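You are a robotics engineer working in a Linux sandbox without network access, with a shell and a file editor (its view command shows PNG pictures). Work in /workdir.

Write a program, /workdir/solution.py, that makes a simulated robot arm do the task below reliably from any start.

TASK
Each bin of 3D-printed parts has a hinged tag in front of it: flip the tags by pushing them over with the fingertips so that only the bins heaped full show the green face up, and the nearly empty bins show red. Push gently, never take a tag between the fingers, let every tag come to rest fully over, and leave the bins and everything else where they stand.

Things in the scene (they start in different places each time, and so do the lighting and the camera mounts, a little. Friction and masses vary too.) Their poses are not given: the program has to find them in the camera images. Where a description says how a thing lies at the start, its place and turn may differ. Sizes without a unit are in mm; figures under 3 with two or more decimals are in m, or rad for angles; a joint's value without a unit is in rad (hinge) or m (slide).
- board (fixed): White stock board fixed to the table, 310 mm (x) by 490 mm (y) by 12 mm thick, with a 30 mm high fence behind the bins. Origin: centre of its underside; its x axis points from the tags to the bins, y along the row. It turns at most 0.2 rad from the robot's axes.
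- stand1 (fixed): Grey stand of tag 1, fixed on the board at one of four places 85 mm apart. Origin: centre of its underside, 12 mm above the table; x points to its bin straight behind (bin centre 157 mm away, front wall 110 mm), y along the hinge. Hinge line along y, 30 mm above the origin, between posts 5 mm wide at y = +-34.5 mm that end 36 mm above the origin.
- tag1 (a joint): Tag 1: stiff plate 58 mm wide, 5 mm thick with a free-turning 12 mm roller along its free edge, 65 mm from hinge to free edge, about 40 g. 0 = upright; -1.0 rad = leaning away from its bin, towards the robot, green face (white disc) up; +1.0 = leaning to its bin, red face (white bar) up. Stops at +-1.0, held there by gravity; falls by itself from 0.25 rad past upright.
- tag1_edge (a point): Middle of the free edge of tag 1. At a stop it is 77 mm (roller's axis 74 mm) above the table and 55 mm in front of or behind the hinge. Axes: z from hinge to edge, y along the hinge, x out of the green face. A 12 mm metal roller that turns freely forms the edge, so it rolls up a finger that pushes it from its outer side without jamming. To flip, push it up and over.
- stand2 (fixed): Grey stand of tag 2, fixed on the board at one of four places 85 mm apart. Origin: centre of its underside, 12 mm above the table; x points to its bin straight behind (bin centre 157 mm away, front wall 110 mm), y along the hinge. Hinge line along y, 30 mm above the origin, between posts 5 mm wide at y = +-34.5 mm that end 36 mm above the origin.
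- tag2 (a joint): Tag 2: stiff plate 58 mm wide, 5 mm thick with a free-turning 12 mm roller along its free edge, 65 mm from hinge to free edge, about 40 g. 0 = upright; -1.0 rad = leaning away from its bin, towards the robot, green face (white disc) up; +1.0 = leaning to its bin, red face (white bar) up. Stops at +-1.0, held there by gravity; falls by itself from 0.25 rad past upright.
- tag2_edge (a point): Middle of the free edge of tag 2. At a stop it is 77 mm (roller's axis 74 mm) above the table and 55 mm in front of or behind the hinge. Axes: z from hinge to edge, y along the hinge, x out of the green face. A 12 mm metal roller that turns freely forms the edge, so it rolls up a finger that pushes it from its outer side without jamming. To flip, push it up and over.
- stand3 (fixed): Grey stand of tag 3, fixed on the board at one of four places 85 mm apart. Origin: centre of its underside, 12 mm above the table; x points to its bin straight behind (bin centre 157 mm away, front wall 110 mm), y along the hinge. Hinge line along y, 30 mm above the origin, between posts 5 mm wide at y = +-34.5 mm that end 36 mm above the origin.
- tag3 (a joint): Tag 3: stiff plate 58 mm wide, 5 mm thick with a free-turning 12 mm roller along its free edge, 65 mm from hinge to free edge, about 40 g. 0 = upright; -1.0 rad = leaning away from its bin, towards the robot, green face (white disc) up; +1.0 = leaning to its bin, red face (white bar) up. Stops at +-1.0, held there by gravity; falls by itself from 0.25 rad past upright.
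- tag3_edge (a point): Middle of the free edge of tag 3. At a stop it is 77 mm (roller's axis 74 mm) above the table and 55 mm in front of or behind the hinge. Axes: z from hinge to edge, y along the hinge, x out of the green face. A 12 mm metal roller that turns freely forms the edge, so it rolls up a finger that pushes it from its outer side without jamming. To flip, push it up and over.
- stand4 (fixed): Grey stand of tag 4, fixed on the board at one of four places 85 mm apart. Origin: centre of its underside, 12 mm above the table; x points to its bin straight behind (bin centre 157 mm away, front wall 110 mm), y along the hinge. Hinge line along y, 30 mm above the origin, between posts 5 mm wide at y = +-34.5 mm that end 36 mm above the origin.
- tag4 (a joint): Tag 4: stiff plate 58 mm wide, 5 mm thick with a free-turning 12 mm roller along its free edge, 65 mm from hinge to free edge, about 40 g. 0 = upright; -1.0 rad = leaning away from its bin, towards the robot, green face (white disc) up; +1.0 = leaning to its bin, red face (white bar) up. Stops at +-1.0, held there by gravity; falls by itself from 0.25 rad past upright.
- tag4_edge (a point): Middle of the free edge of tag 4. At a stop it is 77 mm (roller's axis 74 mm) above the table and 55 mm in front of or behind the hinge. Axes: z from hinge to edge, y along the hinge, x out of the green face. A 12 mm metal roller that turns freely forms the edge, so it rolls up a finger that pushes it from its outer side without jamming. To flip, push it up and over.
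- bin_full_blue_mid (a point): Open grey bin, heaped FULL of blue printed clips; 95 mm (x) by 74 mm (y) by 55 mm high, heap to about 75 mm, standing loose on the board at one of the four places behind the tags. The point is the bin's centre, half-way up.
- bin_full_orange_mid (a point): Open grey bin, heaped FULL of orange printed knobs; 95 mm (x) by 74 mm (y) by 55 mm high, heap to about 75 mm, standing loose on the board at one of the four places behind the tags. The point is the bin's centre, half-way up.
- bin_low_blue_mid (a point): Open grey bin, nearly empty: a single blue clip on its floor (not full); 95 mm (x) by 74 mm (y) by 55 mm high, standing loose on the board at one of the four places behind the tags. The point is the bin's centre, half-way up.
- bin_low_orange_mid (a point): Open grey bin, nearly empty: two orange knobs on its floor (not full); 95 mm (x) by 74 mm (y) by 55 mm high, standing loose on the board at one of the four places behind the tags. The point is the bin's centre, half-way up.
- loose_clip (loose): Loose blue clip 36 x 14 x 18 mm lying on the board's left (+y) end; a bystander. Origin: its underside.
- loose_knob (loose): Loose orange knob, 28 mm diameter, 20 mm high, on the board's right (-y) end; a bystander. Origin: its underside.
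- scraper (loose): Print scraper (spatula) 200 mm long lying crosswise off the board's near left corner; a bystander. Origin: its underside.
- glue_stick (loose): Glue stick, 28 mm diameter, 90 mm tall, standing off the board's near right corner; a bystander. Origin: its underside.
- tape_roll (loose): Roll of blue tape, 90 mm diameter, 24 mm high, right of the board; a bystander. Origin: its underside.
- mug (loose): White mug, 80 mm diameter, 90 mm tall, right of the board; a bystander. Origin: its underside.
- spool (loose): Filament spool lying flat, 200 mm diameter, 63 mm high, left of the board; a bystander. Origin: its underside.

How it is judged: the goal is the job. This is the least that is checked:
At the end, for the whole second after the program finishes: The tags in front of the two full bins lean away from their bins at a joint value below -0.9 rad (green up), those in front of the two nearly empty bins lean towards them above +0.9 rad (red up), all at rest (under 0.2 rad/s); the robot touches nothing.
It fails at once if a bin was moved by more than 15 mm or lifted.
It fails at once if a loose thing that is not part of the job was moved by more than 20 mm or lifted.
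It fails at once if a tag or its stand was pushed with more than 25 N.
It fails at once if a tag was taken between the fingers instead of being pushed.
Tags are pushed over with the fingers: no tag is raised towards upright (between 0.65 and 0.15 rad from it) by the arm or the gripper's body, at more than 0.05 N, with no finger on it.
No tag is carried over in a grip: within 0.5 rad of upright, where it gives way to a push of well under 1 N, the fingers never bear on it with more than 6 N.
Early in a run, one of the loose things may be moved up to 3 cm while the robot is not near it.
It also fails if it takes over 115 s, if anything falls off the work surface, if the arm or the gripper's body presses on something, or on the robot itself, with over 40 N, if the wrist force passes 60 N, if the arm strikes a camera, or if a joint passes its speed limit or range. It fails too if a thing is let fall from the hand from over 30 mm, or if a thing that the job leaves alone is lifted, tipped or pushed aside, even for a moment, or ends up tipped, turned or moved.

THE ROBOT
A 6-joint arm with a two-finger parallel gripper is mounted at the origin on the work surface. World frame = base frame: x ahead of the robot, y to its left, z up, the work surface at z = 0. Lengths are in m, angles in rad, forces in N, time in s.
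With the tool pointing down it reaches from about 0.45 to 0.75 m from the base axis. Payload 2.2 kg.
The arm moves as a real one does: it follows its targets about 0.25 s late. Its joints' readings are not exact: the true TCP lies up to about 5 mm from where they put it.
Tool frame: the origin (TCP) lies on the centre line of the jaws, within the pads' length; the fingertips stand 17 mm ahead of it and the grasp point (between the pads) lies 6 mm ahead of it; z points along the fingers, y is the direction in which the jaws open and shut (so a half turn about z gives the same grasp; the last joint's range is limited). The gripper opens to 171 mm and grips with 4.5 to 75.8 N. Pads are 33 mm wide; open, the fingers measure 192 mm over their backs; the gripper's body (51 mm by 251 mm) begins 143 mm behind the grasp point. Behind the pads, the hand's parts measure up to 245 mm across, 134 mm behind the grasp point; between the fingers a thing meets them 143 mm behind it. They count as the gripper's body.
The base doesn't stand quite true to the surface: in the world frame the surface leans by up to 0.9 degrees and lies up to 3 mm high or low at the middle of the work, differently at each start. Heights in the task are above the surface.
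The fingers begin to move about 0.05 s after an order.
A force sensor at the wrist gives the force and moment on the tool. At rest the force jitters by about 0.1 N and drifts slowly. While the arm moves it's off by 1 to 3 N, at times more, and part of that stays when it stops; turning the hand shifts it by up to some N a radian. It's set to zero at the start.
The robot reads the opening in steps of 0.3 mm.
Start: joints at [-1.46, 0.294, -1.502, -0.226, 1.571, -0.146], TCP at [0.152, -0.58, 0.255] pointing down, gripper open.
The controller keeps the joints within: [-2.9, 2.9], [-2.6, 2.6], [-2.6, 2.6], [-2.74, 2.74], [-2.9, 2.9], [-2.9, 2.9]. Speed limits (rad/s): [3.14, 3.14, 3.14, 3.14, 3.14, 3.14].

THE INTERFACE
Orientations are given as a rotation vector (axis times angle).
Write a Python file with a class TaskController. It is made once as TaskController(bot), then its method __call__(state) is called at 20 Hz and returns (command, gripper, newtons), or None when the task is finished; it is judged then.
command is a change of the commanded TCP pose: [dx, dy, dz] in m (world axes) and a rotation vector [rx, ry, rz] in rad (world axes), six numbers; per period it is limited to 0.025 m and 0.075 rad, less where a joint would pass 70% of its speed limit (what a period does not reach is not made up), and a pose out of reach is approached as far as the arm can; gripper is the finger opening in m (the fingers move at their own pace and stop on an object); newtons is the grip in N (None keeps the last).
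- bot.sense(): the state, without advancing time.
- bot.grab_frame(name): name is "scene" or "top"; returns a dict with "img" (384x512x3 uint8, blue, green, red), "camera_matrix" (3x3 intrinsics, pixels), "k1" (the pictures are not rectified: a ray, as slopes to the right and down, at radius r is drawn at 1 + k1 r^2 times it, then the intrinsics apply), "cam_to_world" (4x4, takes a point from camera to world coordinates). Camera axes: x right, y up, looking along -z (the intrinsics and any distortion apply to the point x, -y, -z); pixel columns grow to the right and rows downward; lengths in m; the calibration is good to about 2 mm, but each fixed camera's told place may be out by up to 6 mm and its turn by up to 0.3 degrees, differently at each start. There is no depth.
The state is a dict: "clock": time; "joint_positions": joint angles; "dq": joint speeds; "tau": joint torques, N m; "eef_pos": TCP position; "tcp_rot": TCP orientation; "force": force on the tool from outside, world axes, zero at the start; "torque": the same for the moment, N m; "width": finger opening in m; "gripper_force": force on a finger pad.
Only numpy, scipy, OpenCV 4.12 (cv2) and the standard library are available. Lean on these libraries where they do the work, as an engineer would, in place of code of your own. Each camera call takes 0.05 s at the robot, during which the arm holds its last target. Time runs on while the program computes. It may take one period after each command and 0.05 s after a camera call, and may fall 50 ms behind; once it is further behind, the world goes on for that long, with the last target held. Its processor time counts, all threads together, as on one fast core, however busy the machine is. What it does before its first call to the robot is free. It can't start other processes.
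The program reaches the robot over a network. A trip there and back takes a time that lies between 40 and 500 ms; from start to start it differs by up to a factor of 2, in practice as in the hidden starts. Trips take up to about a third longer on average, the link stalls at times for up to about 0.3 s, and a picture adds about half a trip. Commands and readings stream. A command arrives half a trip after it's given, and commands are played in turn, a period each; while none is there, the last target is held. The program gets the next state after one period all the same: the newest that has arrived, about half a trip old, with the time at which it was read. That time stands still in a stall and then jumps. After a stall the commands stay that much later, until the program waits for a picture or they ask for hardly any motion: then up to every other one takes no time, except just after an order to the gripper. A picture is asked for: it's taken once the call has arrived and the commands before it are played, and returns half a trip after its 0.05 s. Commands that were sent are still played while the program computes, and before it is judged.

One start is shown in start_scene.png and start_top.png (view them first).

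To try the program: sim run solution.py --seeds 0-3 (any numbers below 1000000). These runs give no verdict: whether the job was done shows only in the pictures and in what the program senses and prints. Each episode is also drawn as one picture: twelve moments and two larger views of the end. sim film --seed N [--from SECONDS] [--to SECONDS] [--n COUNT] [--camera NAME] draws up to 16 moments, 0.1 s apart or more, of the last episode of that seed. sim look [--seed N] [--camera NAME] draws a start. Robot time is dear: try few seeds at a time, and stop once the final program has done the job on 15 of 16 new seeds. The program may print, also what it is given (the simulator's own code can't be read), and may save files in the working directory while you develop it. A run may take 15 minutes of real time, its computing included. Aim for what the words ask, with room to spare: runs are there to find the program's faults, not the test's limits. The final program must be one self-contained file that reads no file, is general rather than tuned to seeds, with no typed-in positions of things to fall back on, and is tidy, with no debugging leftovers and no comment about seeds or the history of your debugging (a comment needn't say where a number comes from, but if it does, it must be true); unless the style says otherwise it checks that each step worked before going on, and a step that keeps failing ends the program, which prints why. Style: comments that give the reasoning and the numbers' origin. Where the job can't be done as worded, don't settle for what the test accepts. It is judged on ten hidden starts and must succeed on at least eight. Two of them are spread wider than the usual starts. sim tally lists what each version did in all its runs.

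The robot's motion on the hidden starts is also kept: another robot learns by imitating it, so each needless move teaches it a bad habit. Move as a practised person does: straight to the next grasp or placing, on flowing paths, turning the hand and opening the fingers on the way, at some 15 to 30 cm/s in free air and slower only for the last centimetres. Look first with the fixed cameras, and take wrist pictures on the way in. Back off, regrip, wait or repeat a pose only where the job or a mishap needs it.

View /workdir/start_scene.png

View /workdir/start_top.png

```bash
cd /workdir; ls -la; sim --help; sim run --help; sim look --help; sim film --help; python3 -V; nproc
```

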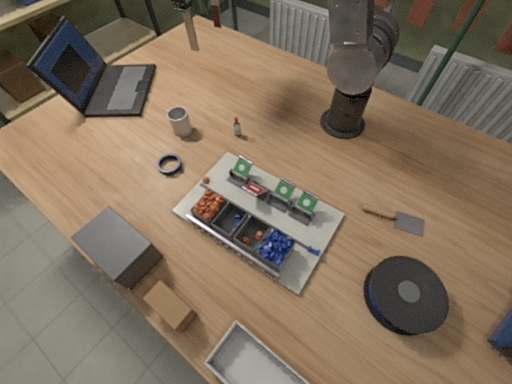

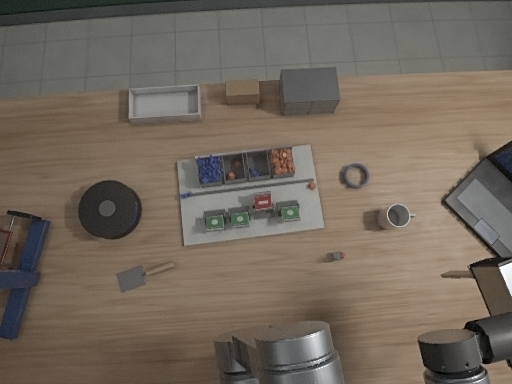

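```text
total 540
drwxr-xr-x  3 agent agent   4096 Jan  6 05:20 .
drwxr-xr-x 23 root  root    4096 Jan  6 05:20 ..
drwxr-xr-x  2 agent agent   4096 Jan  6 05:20 pics
-rw-r--r--  1 agent agent 290940 Jan  1  1970 start_scene.png
-rw-r--r--  1 agent agent 243717 Jan  1  1970 start_top.png
usage: sim [-h] {run,look,film,tally} ...

positional arguments:
  {run,look,film,tally}

options:
  -h, --help            show this help message and exit
usage: sim run [-h] [--seeds SEEDS] [--film] program

positional arguments:
  program

options:
  -h, --help     show this help message and exit
  --seeds SEEDS
  --film
usage: sim look [-h] [--seed SEED] [--camera CAMERA]

options:
  -h, --help       show this help message and exit
  --seed SEED
  --camera CAMERA
usage: sim film [-h] [--seed SEED] [--from START] [--to STOP] [--n N]
                [--camera CAMERA]

options:
  -h, --help       show this help message and exit
  --seed SEED
  --from START
  --to STOP
  --n N
  --camera CAMERA
Python 3.13.15
4
```

```bash
cd /workdir; mkdir -p data; cat > cap.py <<'E'
import numpy as np, pickle, time, os
class TaskController:
    def __init__(s,bot):
        s.bot=bot
    def __call__(s,st):
        d={'st':st}
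        print({k:np.round(v,4) for k,v in st.items()})
        for n in ('top','scene'):
            d[n]=s.bot.grab_frame(n)
            print(s.bot.sense()['clock'],{k:v for k,v in d[n].items() if k!='img'})
        pickle.dump(d,open('/workdir/data/c%d.pkl'%time.time_ns(),'wb'))
        return None
E
time sim run cap.py --seeds 0-1; ls data pics; time sim look --seed 2; ls pics
```

```text
seed 0: ran (2.76 s)
  peaks (forces smoothed over 0.04 s; joint_speed as a share of its limit): {'wrist_N': 0.3, 'joint_speed': 0.0}
  printed:
    {'clock': np.float64(0.0), 'joint_positions': array([-1.4603,  0.3021, -1.5124, -0.2202,  1.5709, -0.1463]), 'dq': array([-0.0029,  0.0043, -0.0072,  0.0046, -0.003 ,  0.0003]), 'tau': array([-1.76700e-01, -4.30492e+01,  2.77569e+01, -6.37010e+00,
           -3.46000e-02,  3.60000e-03]), 'eef_pos': array([ 0.1517, -0.5744,  0.2446]), 'tcp_rot': array([-2.4741,  1.9083,  0.0253]), 'force': array([0., 0., 0.]), 'torque': array([-0.0001, -0.001 ,  0.0006]), 'gripper_force': np.float64(0.0), 'width': np.float64(0.1714)}
    0.4917 {'camera_matrix': array([[344.04058119,   0.        , 252.43622042],
           [  0.        , 344.04058119, 193.84088261],
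           [  0.        ,   0.        ,   1.        ]]), 'k1': -0.0475133668872118, 'cam_to_world': array([[-0.0253571 ,  0.9774471 , -0.20965252,  0.28374382],
           [-0.99962287, -0.02700334, -0.00499304, -0.04169306],
           [-0.01054175,  0.20944684,  0.97776321,  1.19453497],
           [ 0.        ,  0.        ,  0.        ,  1.        ]])}
    1.25 {'camera_matrix': array([[267.6246945 ,   0.        , 259.91582536],
           [  0.        , 267.6246945 , 195.36626257],
           [  0.        ,   0.        ,   1.        ]]), 'k1': -0.010325878060238674, 'cam_to_world': array([[-0.61501696, -0.66954196,  0.41649454,  0.88134285],
           [ 0.78838506, -0.53168457,  0.30945196,  0.25650168],
           [ 0.01425265,  0.51867628,  0.85485191,  0.83482738],
           [ 0.        ,  0.        ,  0.        ,  1.        ]])}
seed 1: ran (2.51 s)
  peaks (forces smoothed over 0.04 s; joint_speed as a share of its limit): {'wrist_N': 0.08, 'joint_speed': 0.0}
  printed:
    {'clock': np.float64(0.0), 'joint_positions': array([-1.4605,  0.3022, -1.5024, -0.2203,  1.5708, -0.1463]), 'dq': array([-0.0029,  0.0002, -0.0003,  0.0004, -0.0005,  0.0011]), 'tau': array([ 6.04100e-01, -4.36345e+01,  3.03967e+01, -6.29150e+00,
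            1.86000e-02,  8.40000e-03]), 'eef_pos': array([ 0.152 , -0.5782,  0.2496]), 'tcp_rot': array([-2.4797,  1.913 ,  0.0146]), 'force': array([0., 0., 0.]), 'torque': array([0.0121, 0.008 , 0.0045]), 'gripper_force': np.float64(0.0), 'width': np.float64(0.1714)}
    0.4083 {'camera_matrix': array([[344.04058119,   0.        , 252.43622042],
           [  0.        , 344.04058119, 193.84088261],
           [  0.        ,   0.        ,   1.        ]]), 'k1': -0.0475133668872118, 'cam_to_world': array([[-3.99839826e-02,  9.77835065e-01, -2.05523396e-01,
             2.81018342e-01],
           [-9.99166046e-01, -4.08313338e-02,  1.18370458e-04,
            -2.01485502e-02],
           [-8.27604760e-03,  2.05356732e-01,  9.78652195e-01,
             1.21584785e+00],
           [ 0.00000000e+00,  0.00000000e+00,  0.00000000e+00,
             1.00000000e+00]])}
    1.025 {'camera_matrix': array([[267.6246945 ,   0.        , 259.91582536],
           [  0.        , 267.6246945 , 195.36626257],
           [  0.        ,   0.        ,   1.        ]]), 'k1': -0.010325878060238674, 'cam_to_world': array([[-0.56685868, -0.69296615,  0.44549876,  0.89370729],
           [ 0.82373152, -0.48447534,  0.29453359,  0.2426953 ],
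           [ 0.01173136,  0.53393029,  0.84544711,  0.78651957],
           [ 0.        ,  0.        ,  0.        ,  1.        ]])}
2 run
data:
c1799212865117751464.pkl
c1799212865236252010.pkl

pics:
picture: /workdir/pics/look_1.png
look_1.png

real	0m3.260s
user	0m0.025s
sys	0m0.008s

real	0m1.556s
user	0m0.035s
sys	0m0.006s
```

```bash
cd /workdir; sed -i '/print/d' cap.py; sim run cap.py --seeds 2-11 | grep -c ran; cat > v.py <<'E'
import pickle,glob,cv2,numpy as np
fs=sorted(glob.glob('data/c*.pkl'))
def proj(f,P):
    T=np.linalg.inv(f['cam_to_world']);p=P@T[:3,:3].T+T[:3,3];x=p[...,0]/-p[...,2];y=-p[...,1]/-p[...,2]
    s=1+f['k1']*(x*x+y*y);K=f['camera_matrix'];return np.stack([K[0,0]*x*s+K[0,2],K[1,1]*y*s+K[1,2]],-1)
for cam in('top','scene'):
    t=[]
    for f in fs:
        d=pickle.load(open(f,'rb'))[cam]
        c=proj(d,np.array([.6,0,0.03])).astype(int)
        t.append(cv2.resize(cv2.getRectSubPix(d['img'],(240,200),tuple(map(float,c))),None,fx=2,fy=2,interpolation=cv2.INTER_CUBIC))
    cv2.imwrite(f'pics/all_{cam}.png',np.vstack([np.hstack(t[i:i+4]) for i in range(0,12,4)]))
d=pickle.load(open(fs[0],'rb'))
t=[]
for cam in('top','scene'):
    c=proj(d[cam],np.array([.6,0,0.03])).astype(int)
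    t.append(cv2.resize(cv2.getRectSubPix(d[cam]['img'],(190,160),tuple(map(float,c))),None,fx=5,fy=5,interpolation=cv2.INTER_CUBIC))
cv2.imwrite('pics/z.png',np.hstack(t))
E
python3 v.py
```

View /workdir/pics/all_top.png

View /workdir/pics/all_scene.png

View /workdir/pics/z.png

```text
10
```

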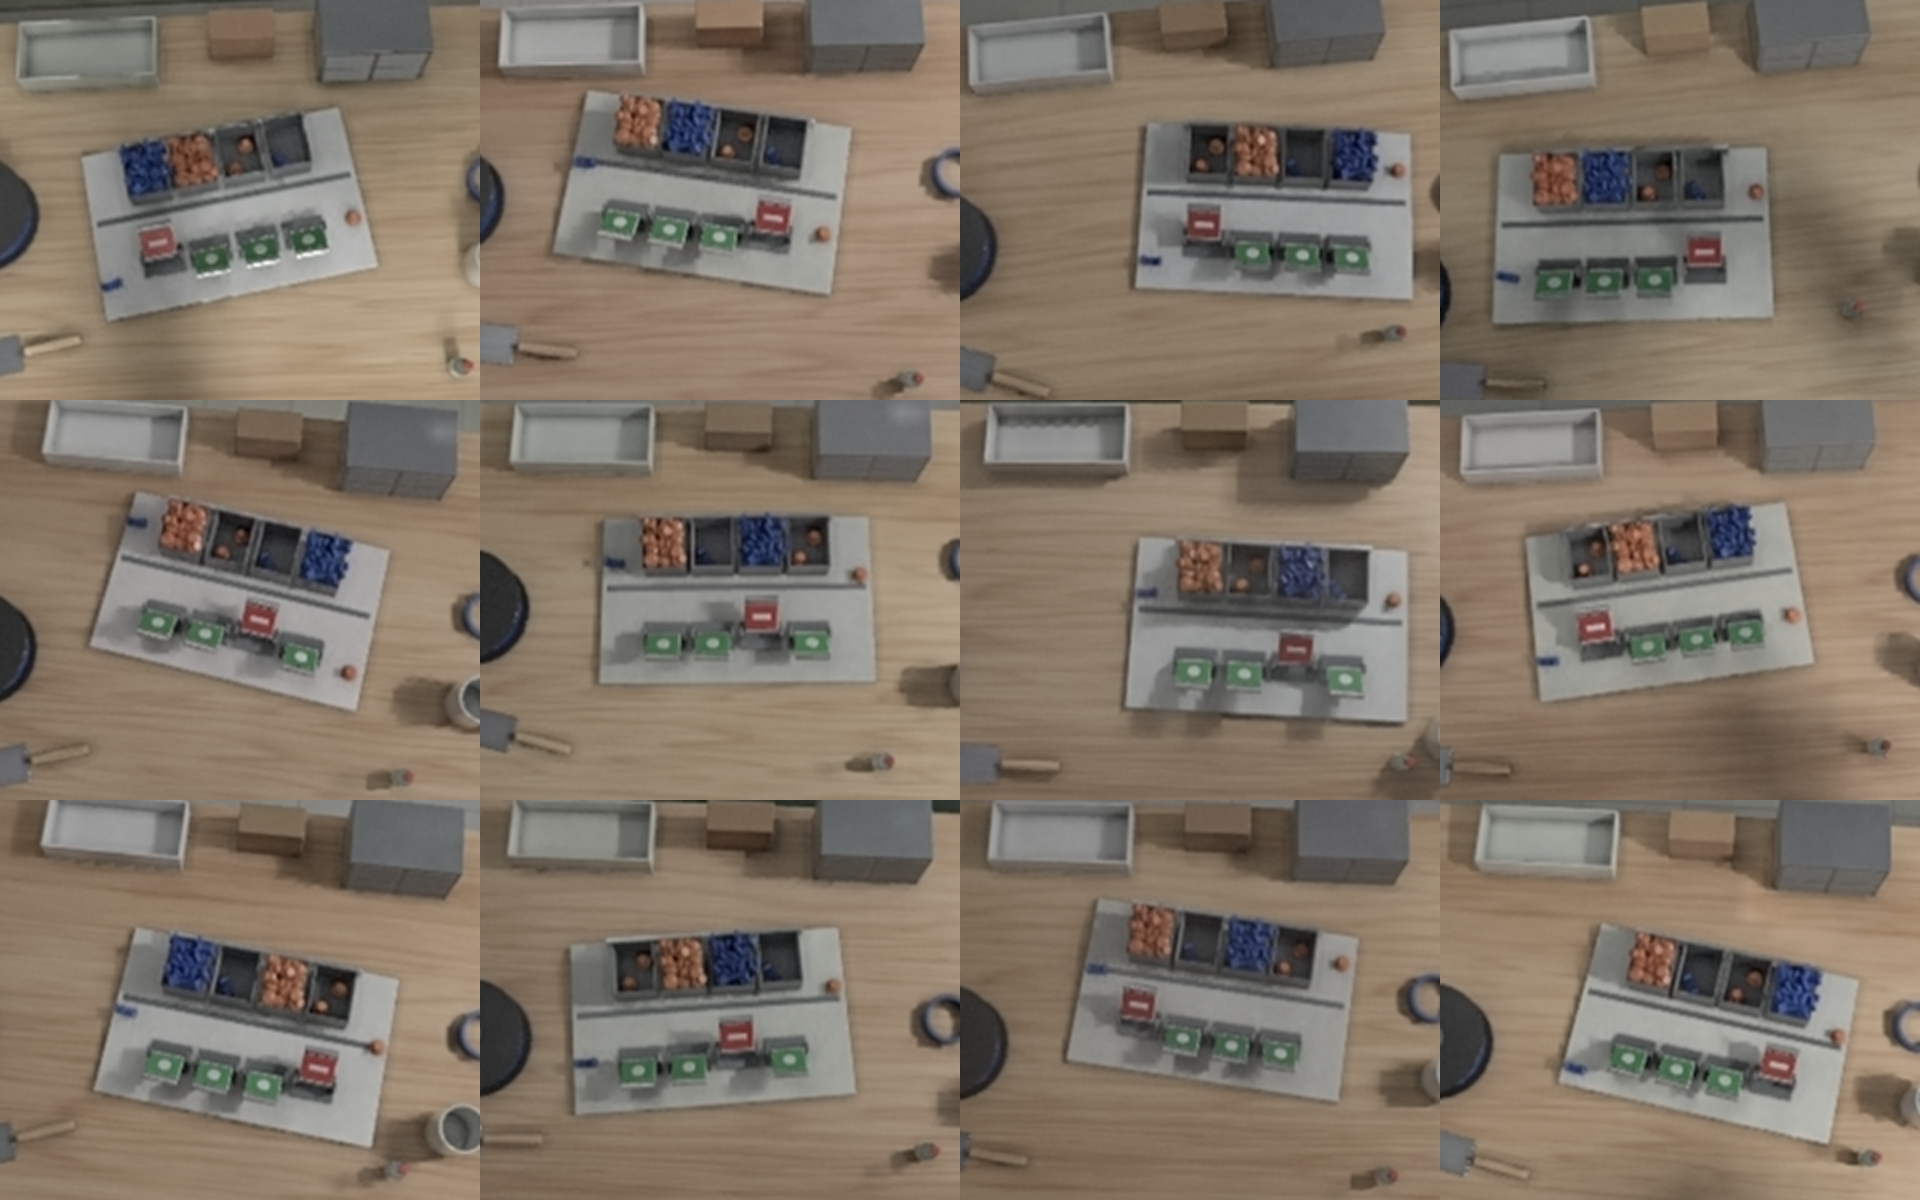

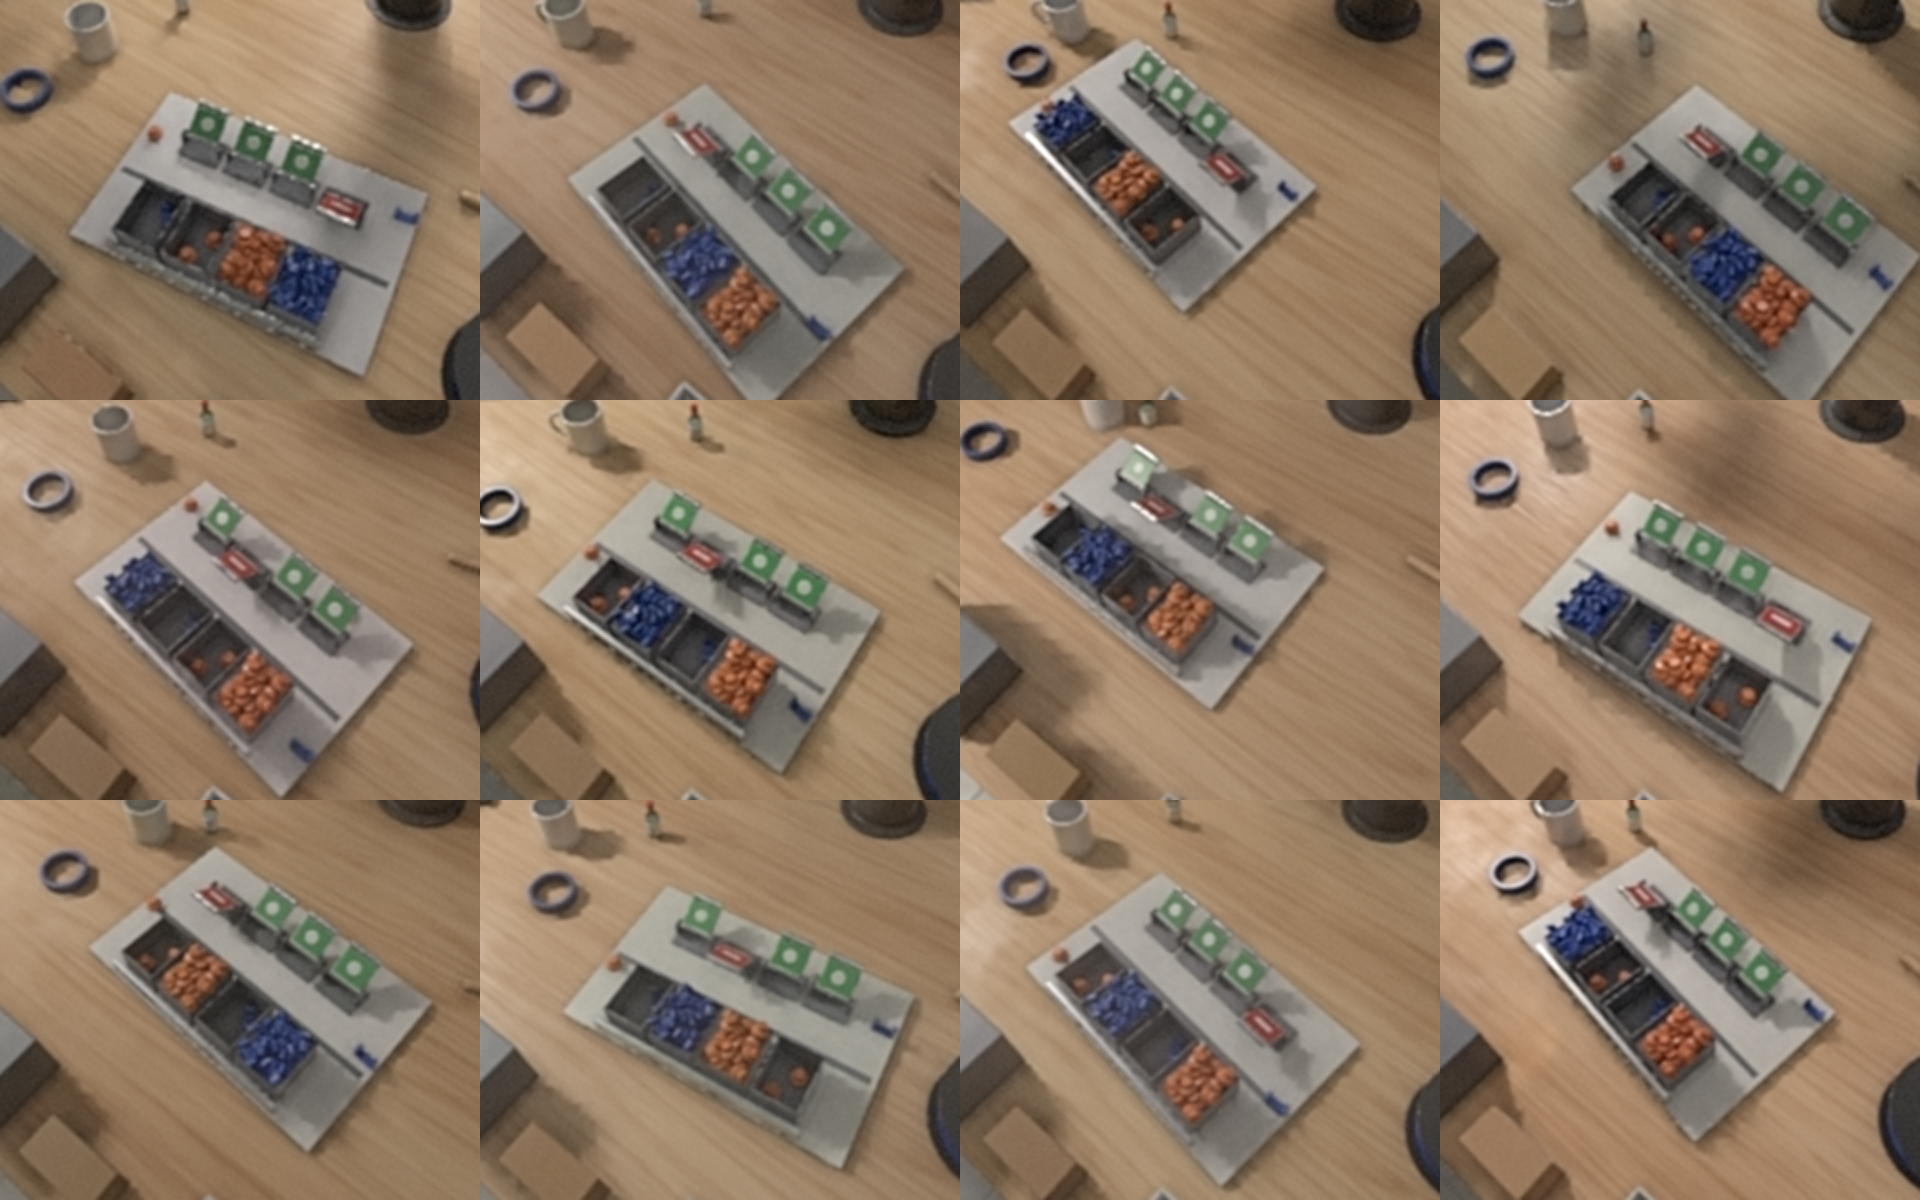

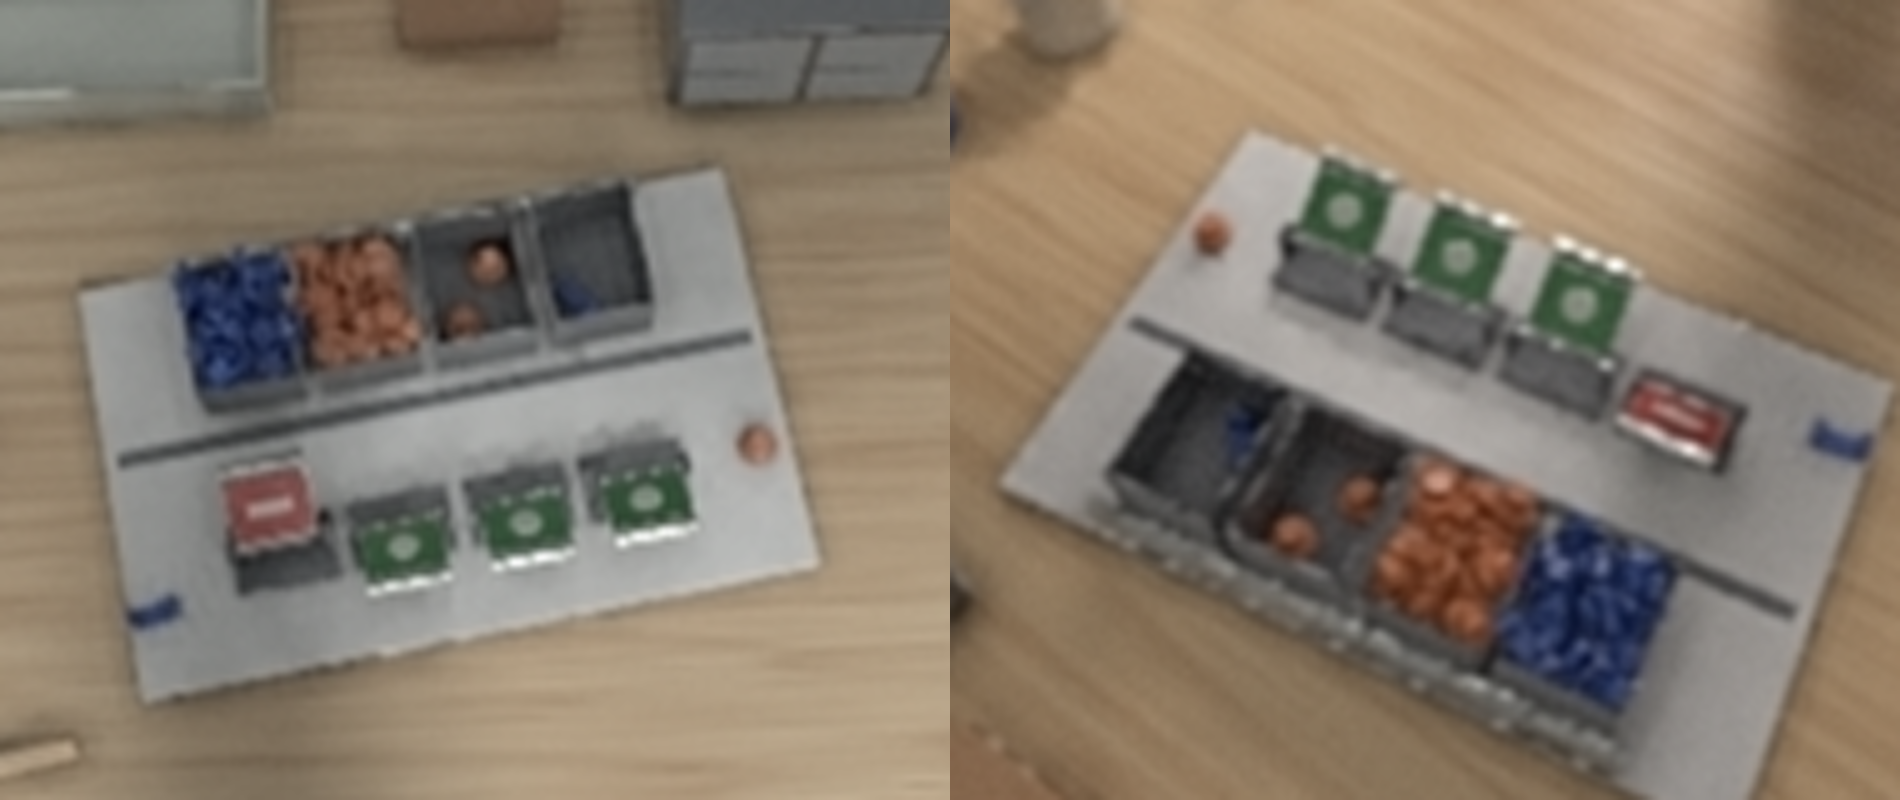

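```bash
cd /workdir; cat > m.py <<'E'
import pickle,glob,cv2,numpy as np
np.set_printoptions(precision=1,suppress=True,linewidth=170)
fs=sorted(glob.glob('data/c*.pkl'))
def proj(f,P):
    T=np.linalg.inv(f['cam_to_world']);p=P@T[:3,:3].T+T[:3,3];x=p[...,0]/-p[...,2];y=-p[...,1]/-p[...,2]
    s=1+f['k1']*(x*x+y*y);K=f['camera_matrix'];return np.stack([K[0,0]*x*s+K[0,2],K[1,1]*y*s+K[1,2]],-1)
X,Y=np.meshgrid(np.arange(.35,.85,.002),np.arange(-.35,.35,.002),indexing='ij')
rows=[]
for f in fs:
    d=pickle.load(open(f,'rb'));r=[]
    for cam in('top','scene'):
        uv=proj(d[cam],np.stack([X,Y,0*X+.06],-1)).astype(np.float32)
        im=cv2.remap(d[cam]['img'],uv[...,0],uv[...,1],cv2.INTER_LINEAR)
        b,g,rr=im.astype(float).transpose(2,0,1)+5
        G=(g-np.maximum(rr,b))/g; R=(rr-g-2*np.maximum(g-b,0))/rr
        sc=np.clip(np.stack([0*G,G*4,R*2.5],-1),0,1)*255
        r+= [im,sc.astype(np.uint8)]
    rows.append(np.hstack(r))
cv2.imwrite('pics/o.png',np.vstack(rows[:6]));cv2.imwrite('pics/o2.png',np.vstack(rows[6:12]))
E
python3 m.py
```

View /workdir/pics/o.png

View /workdir/pics/o2.png

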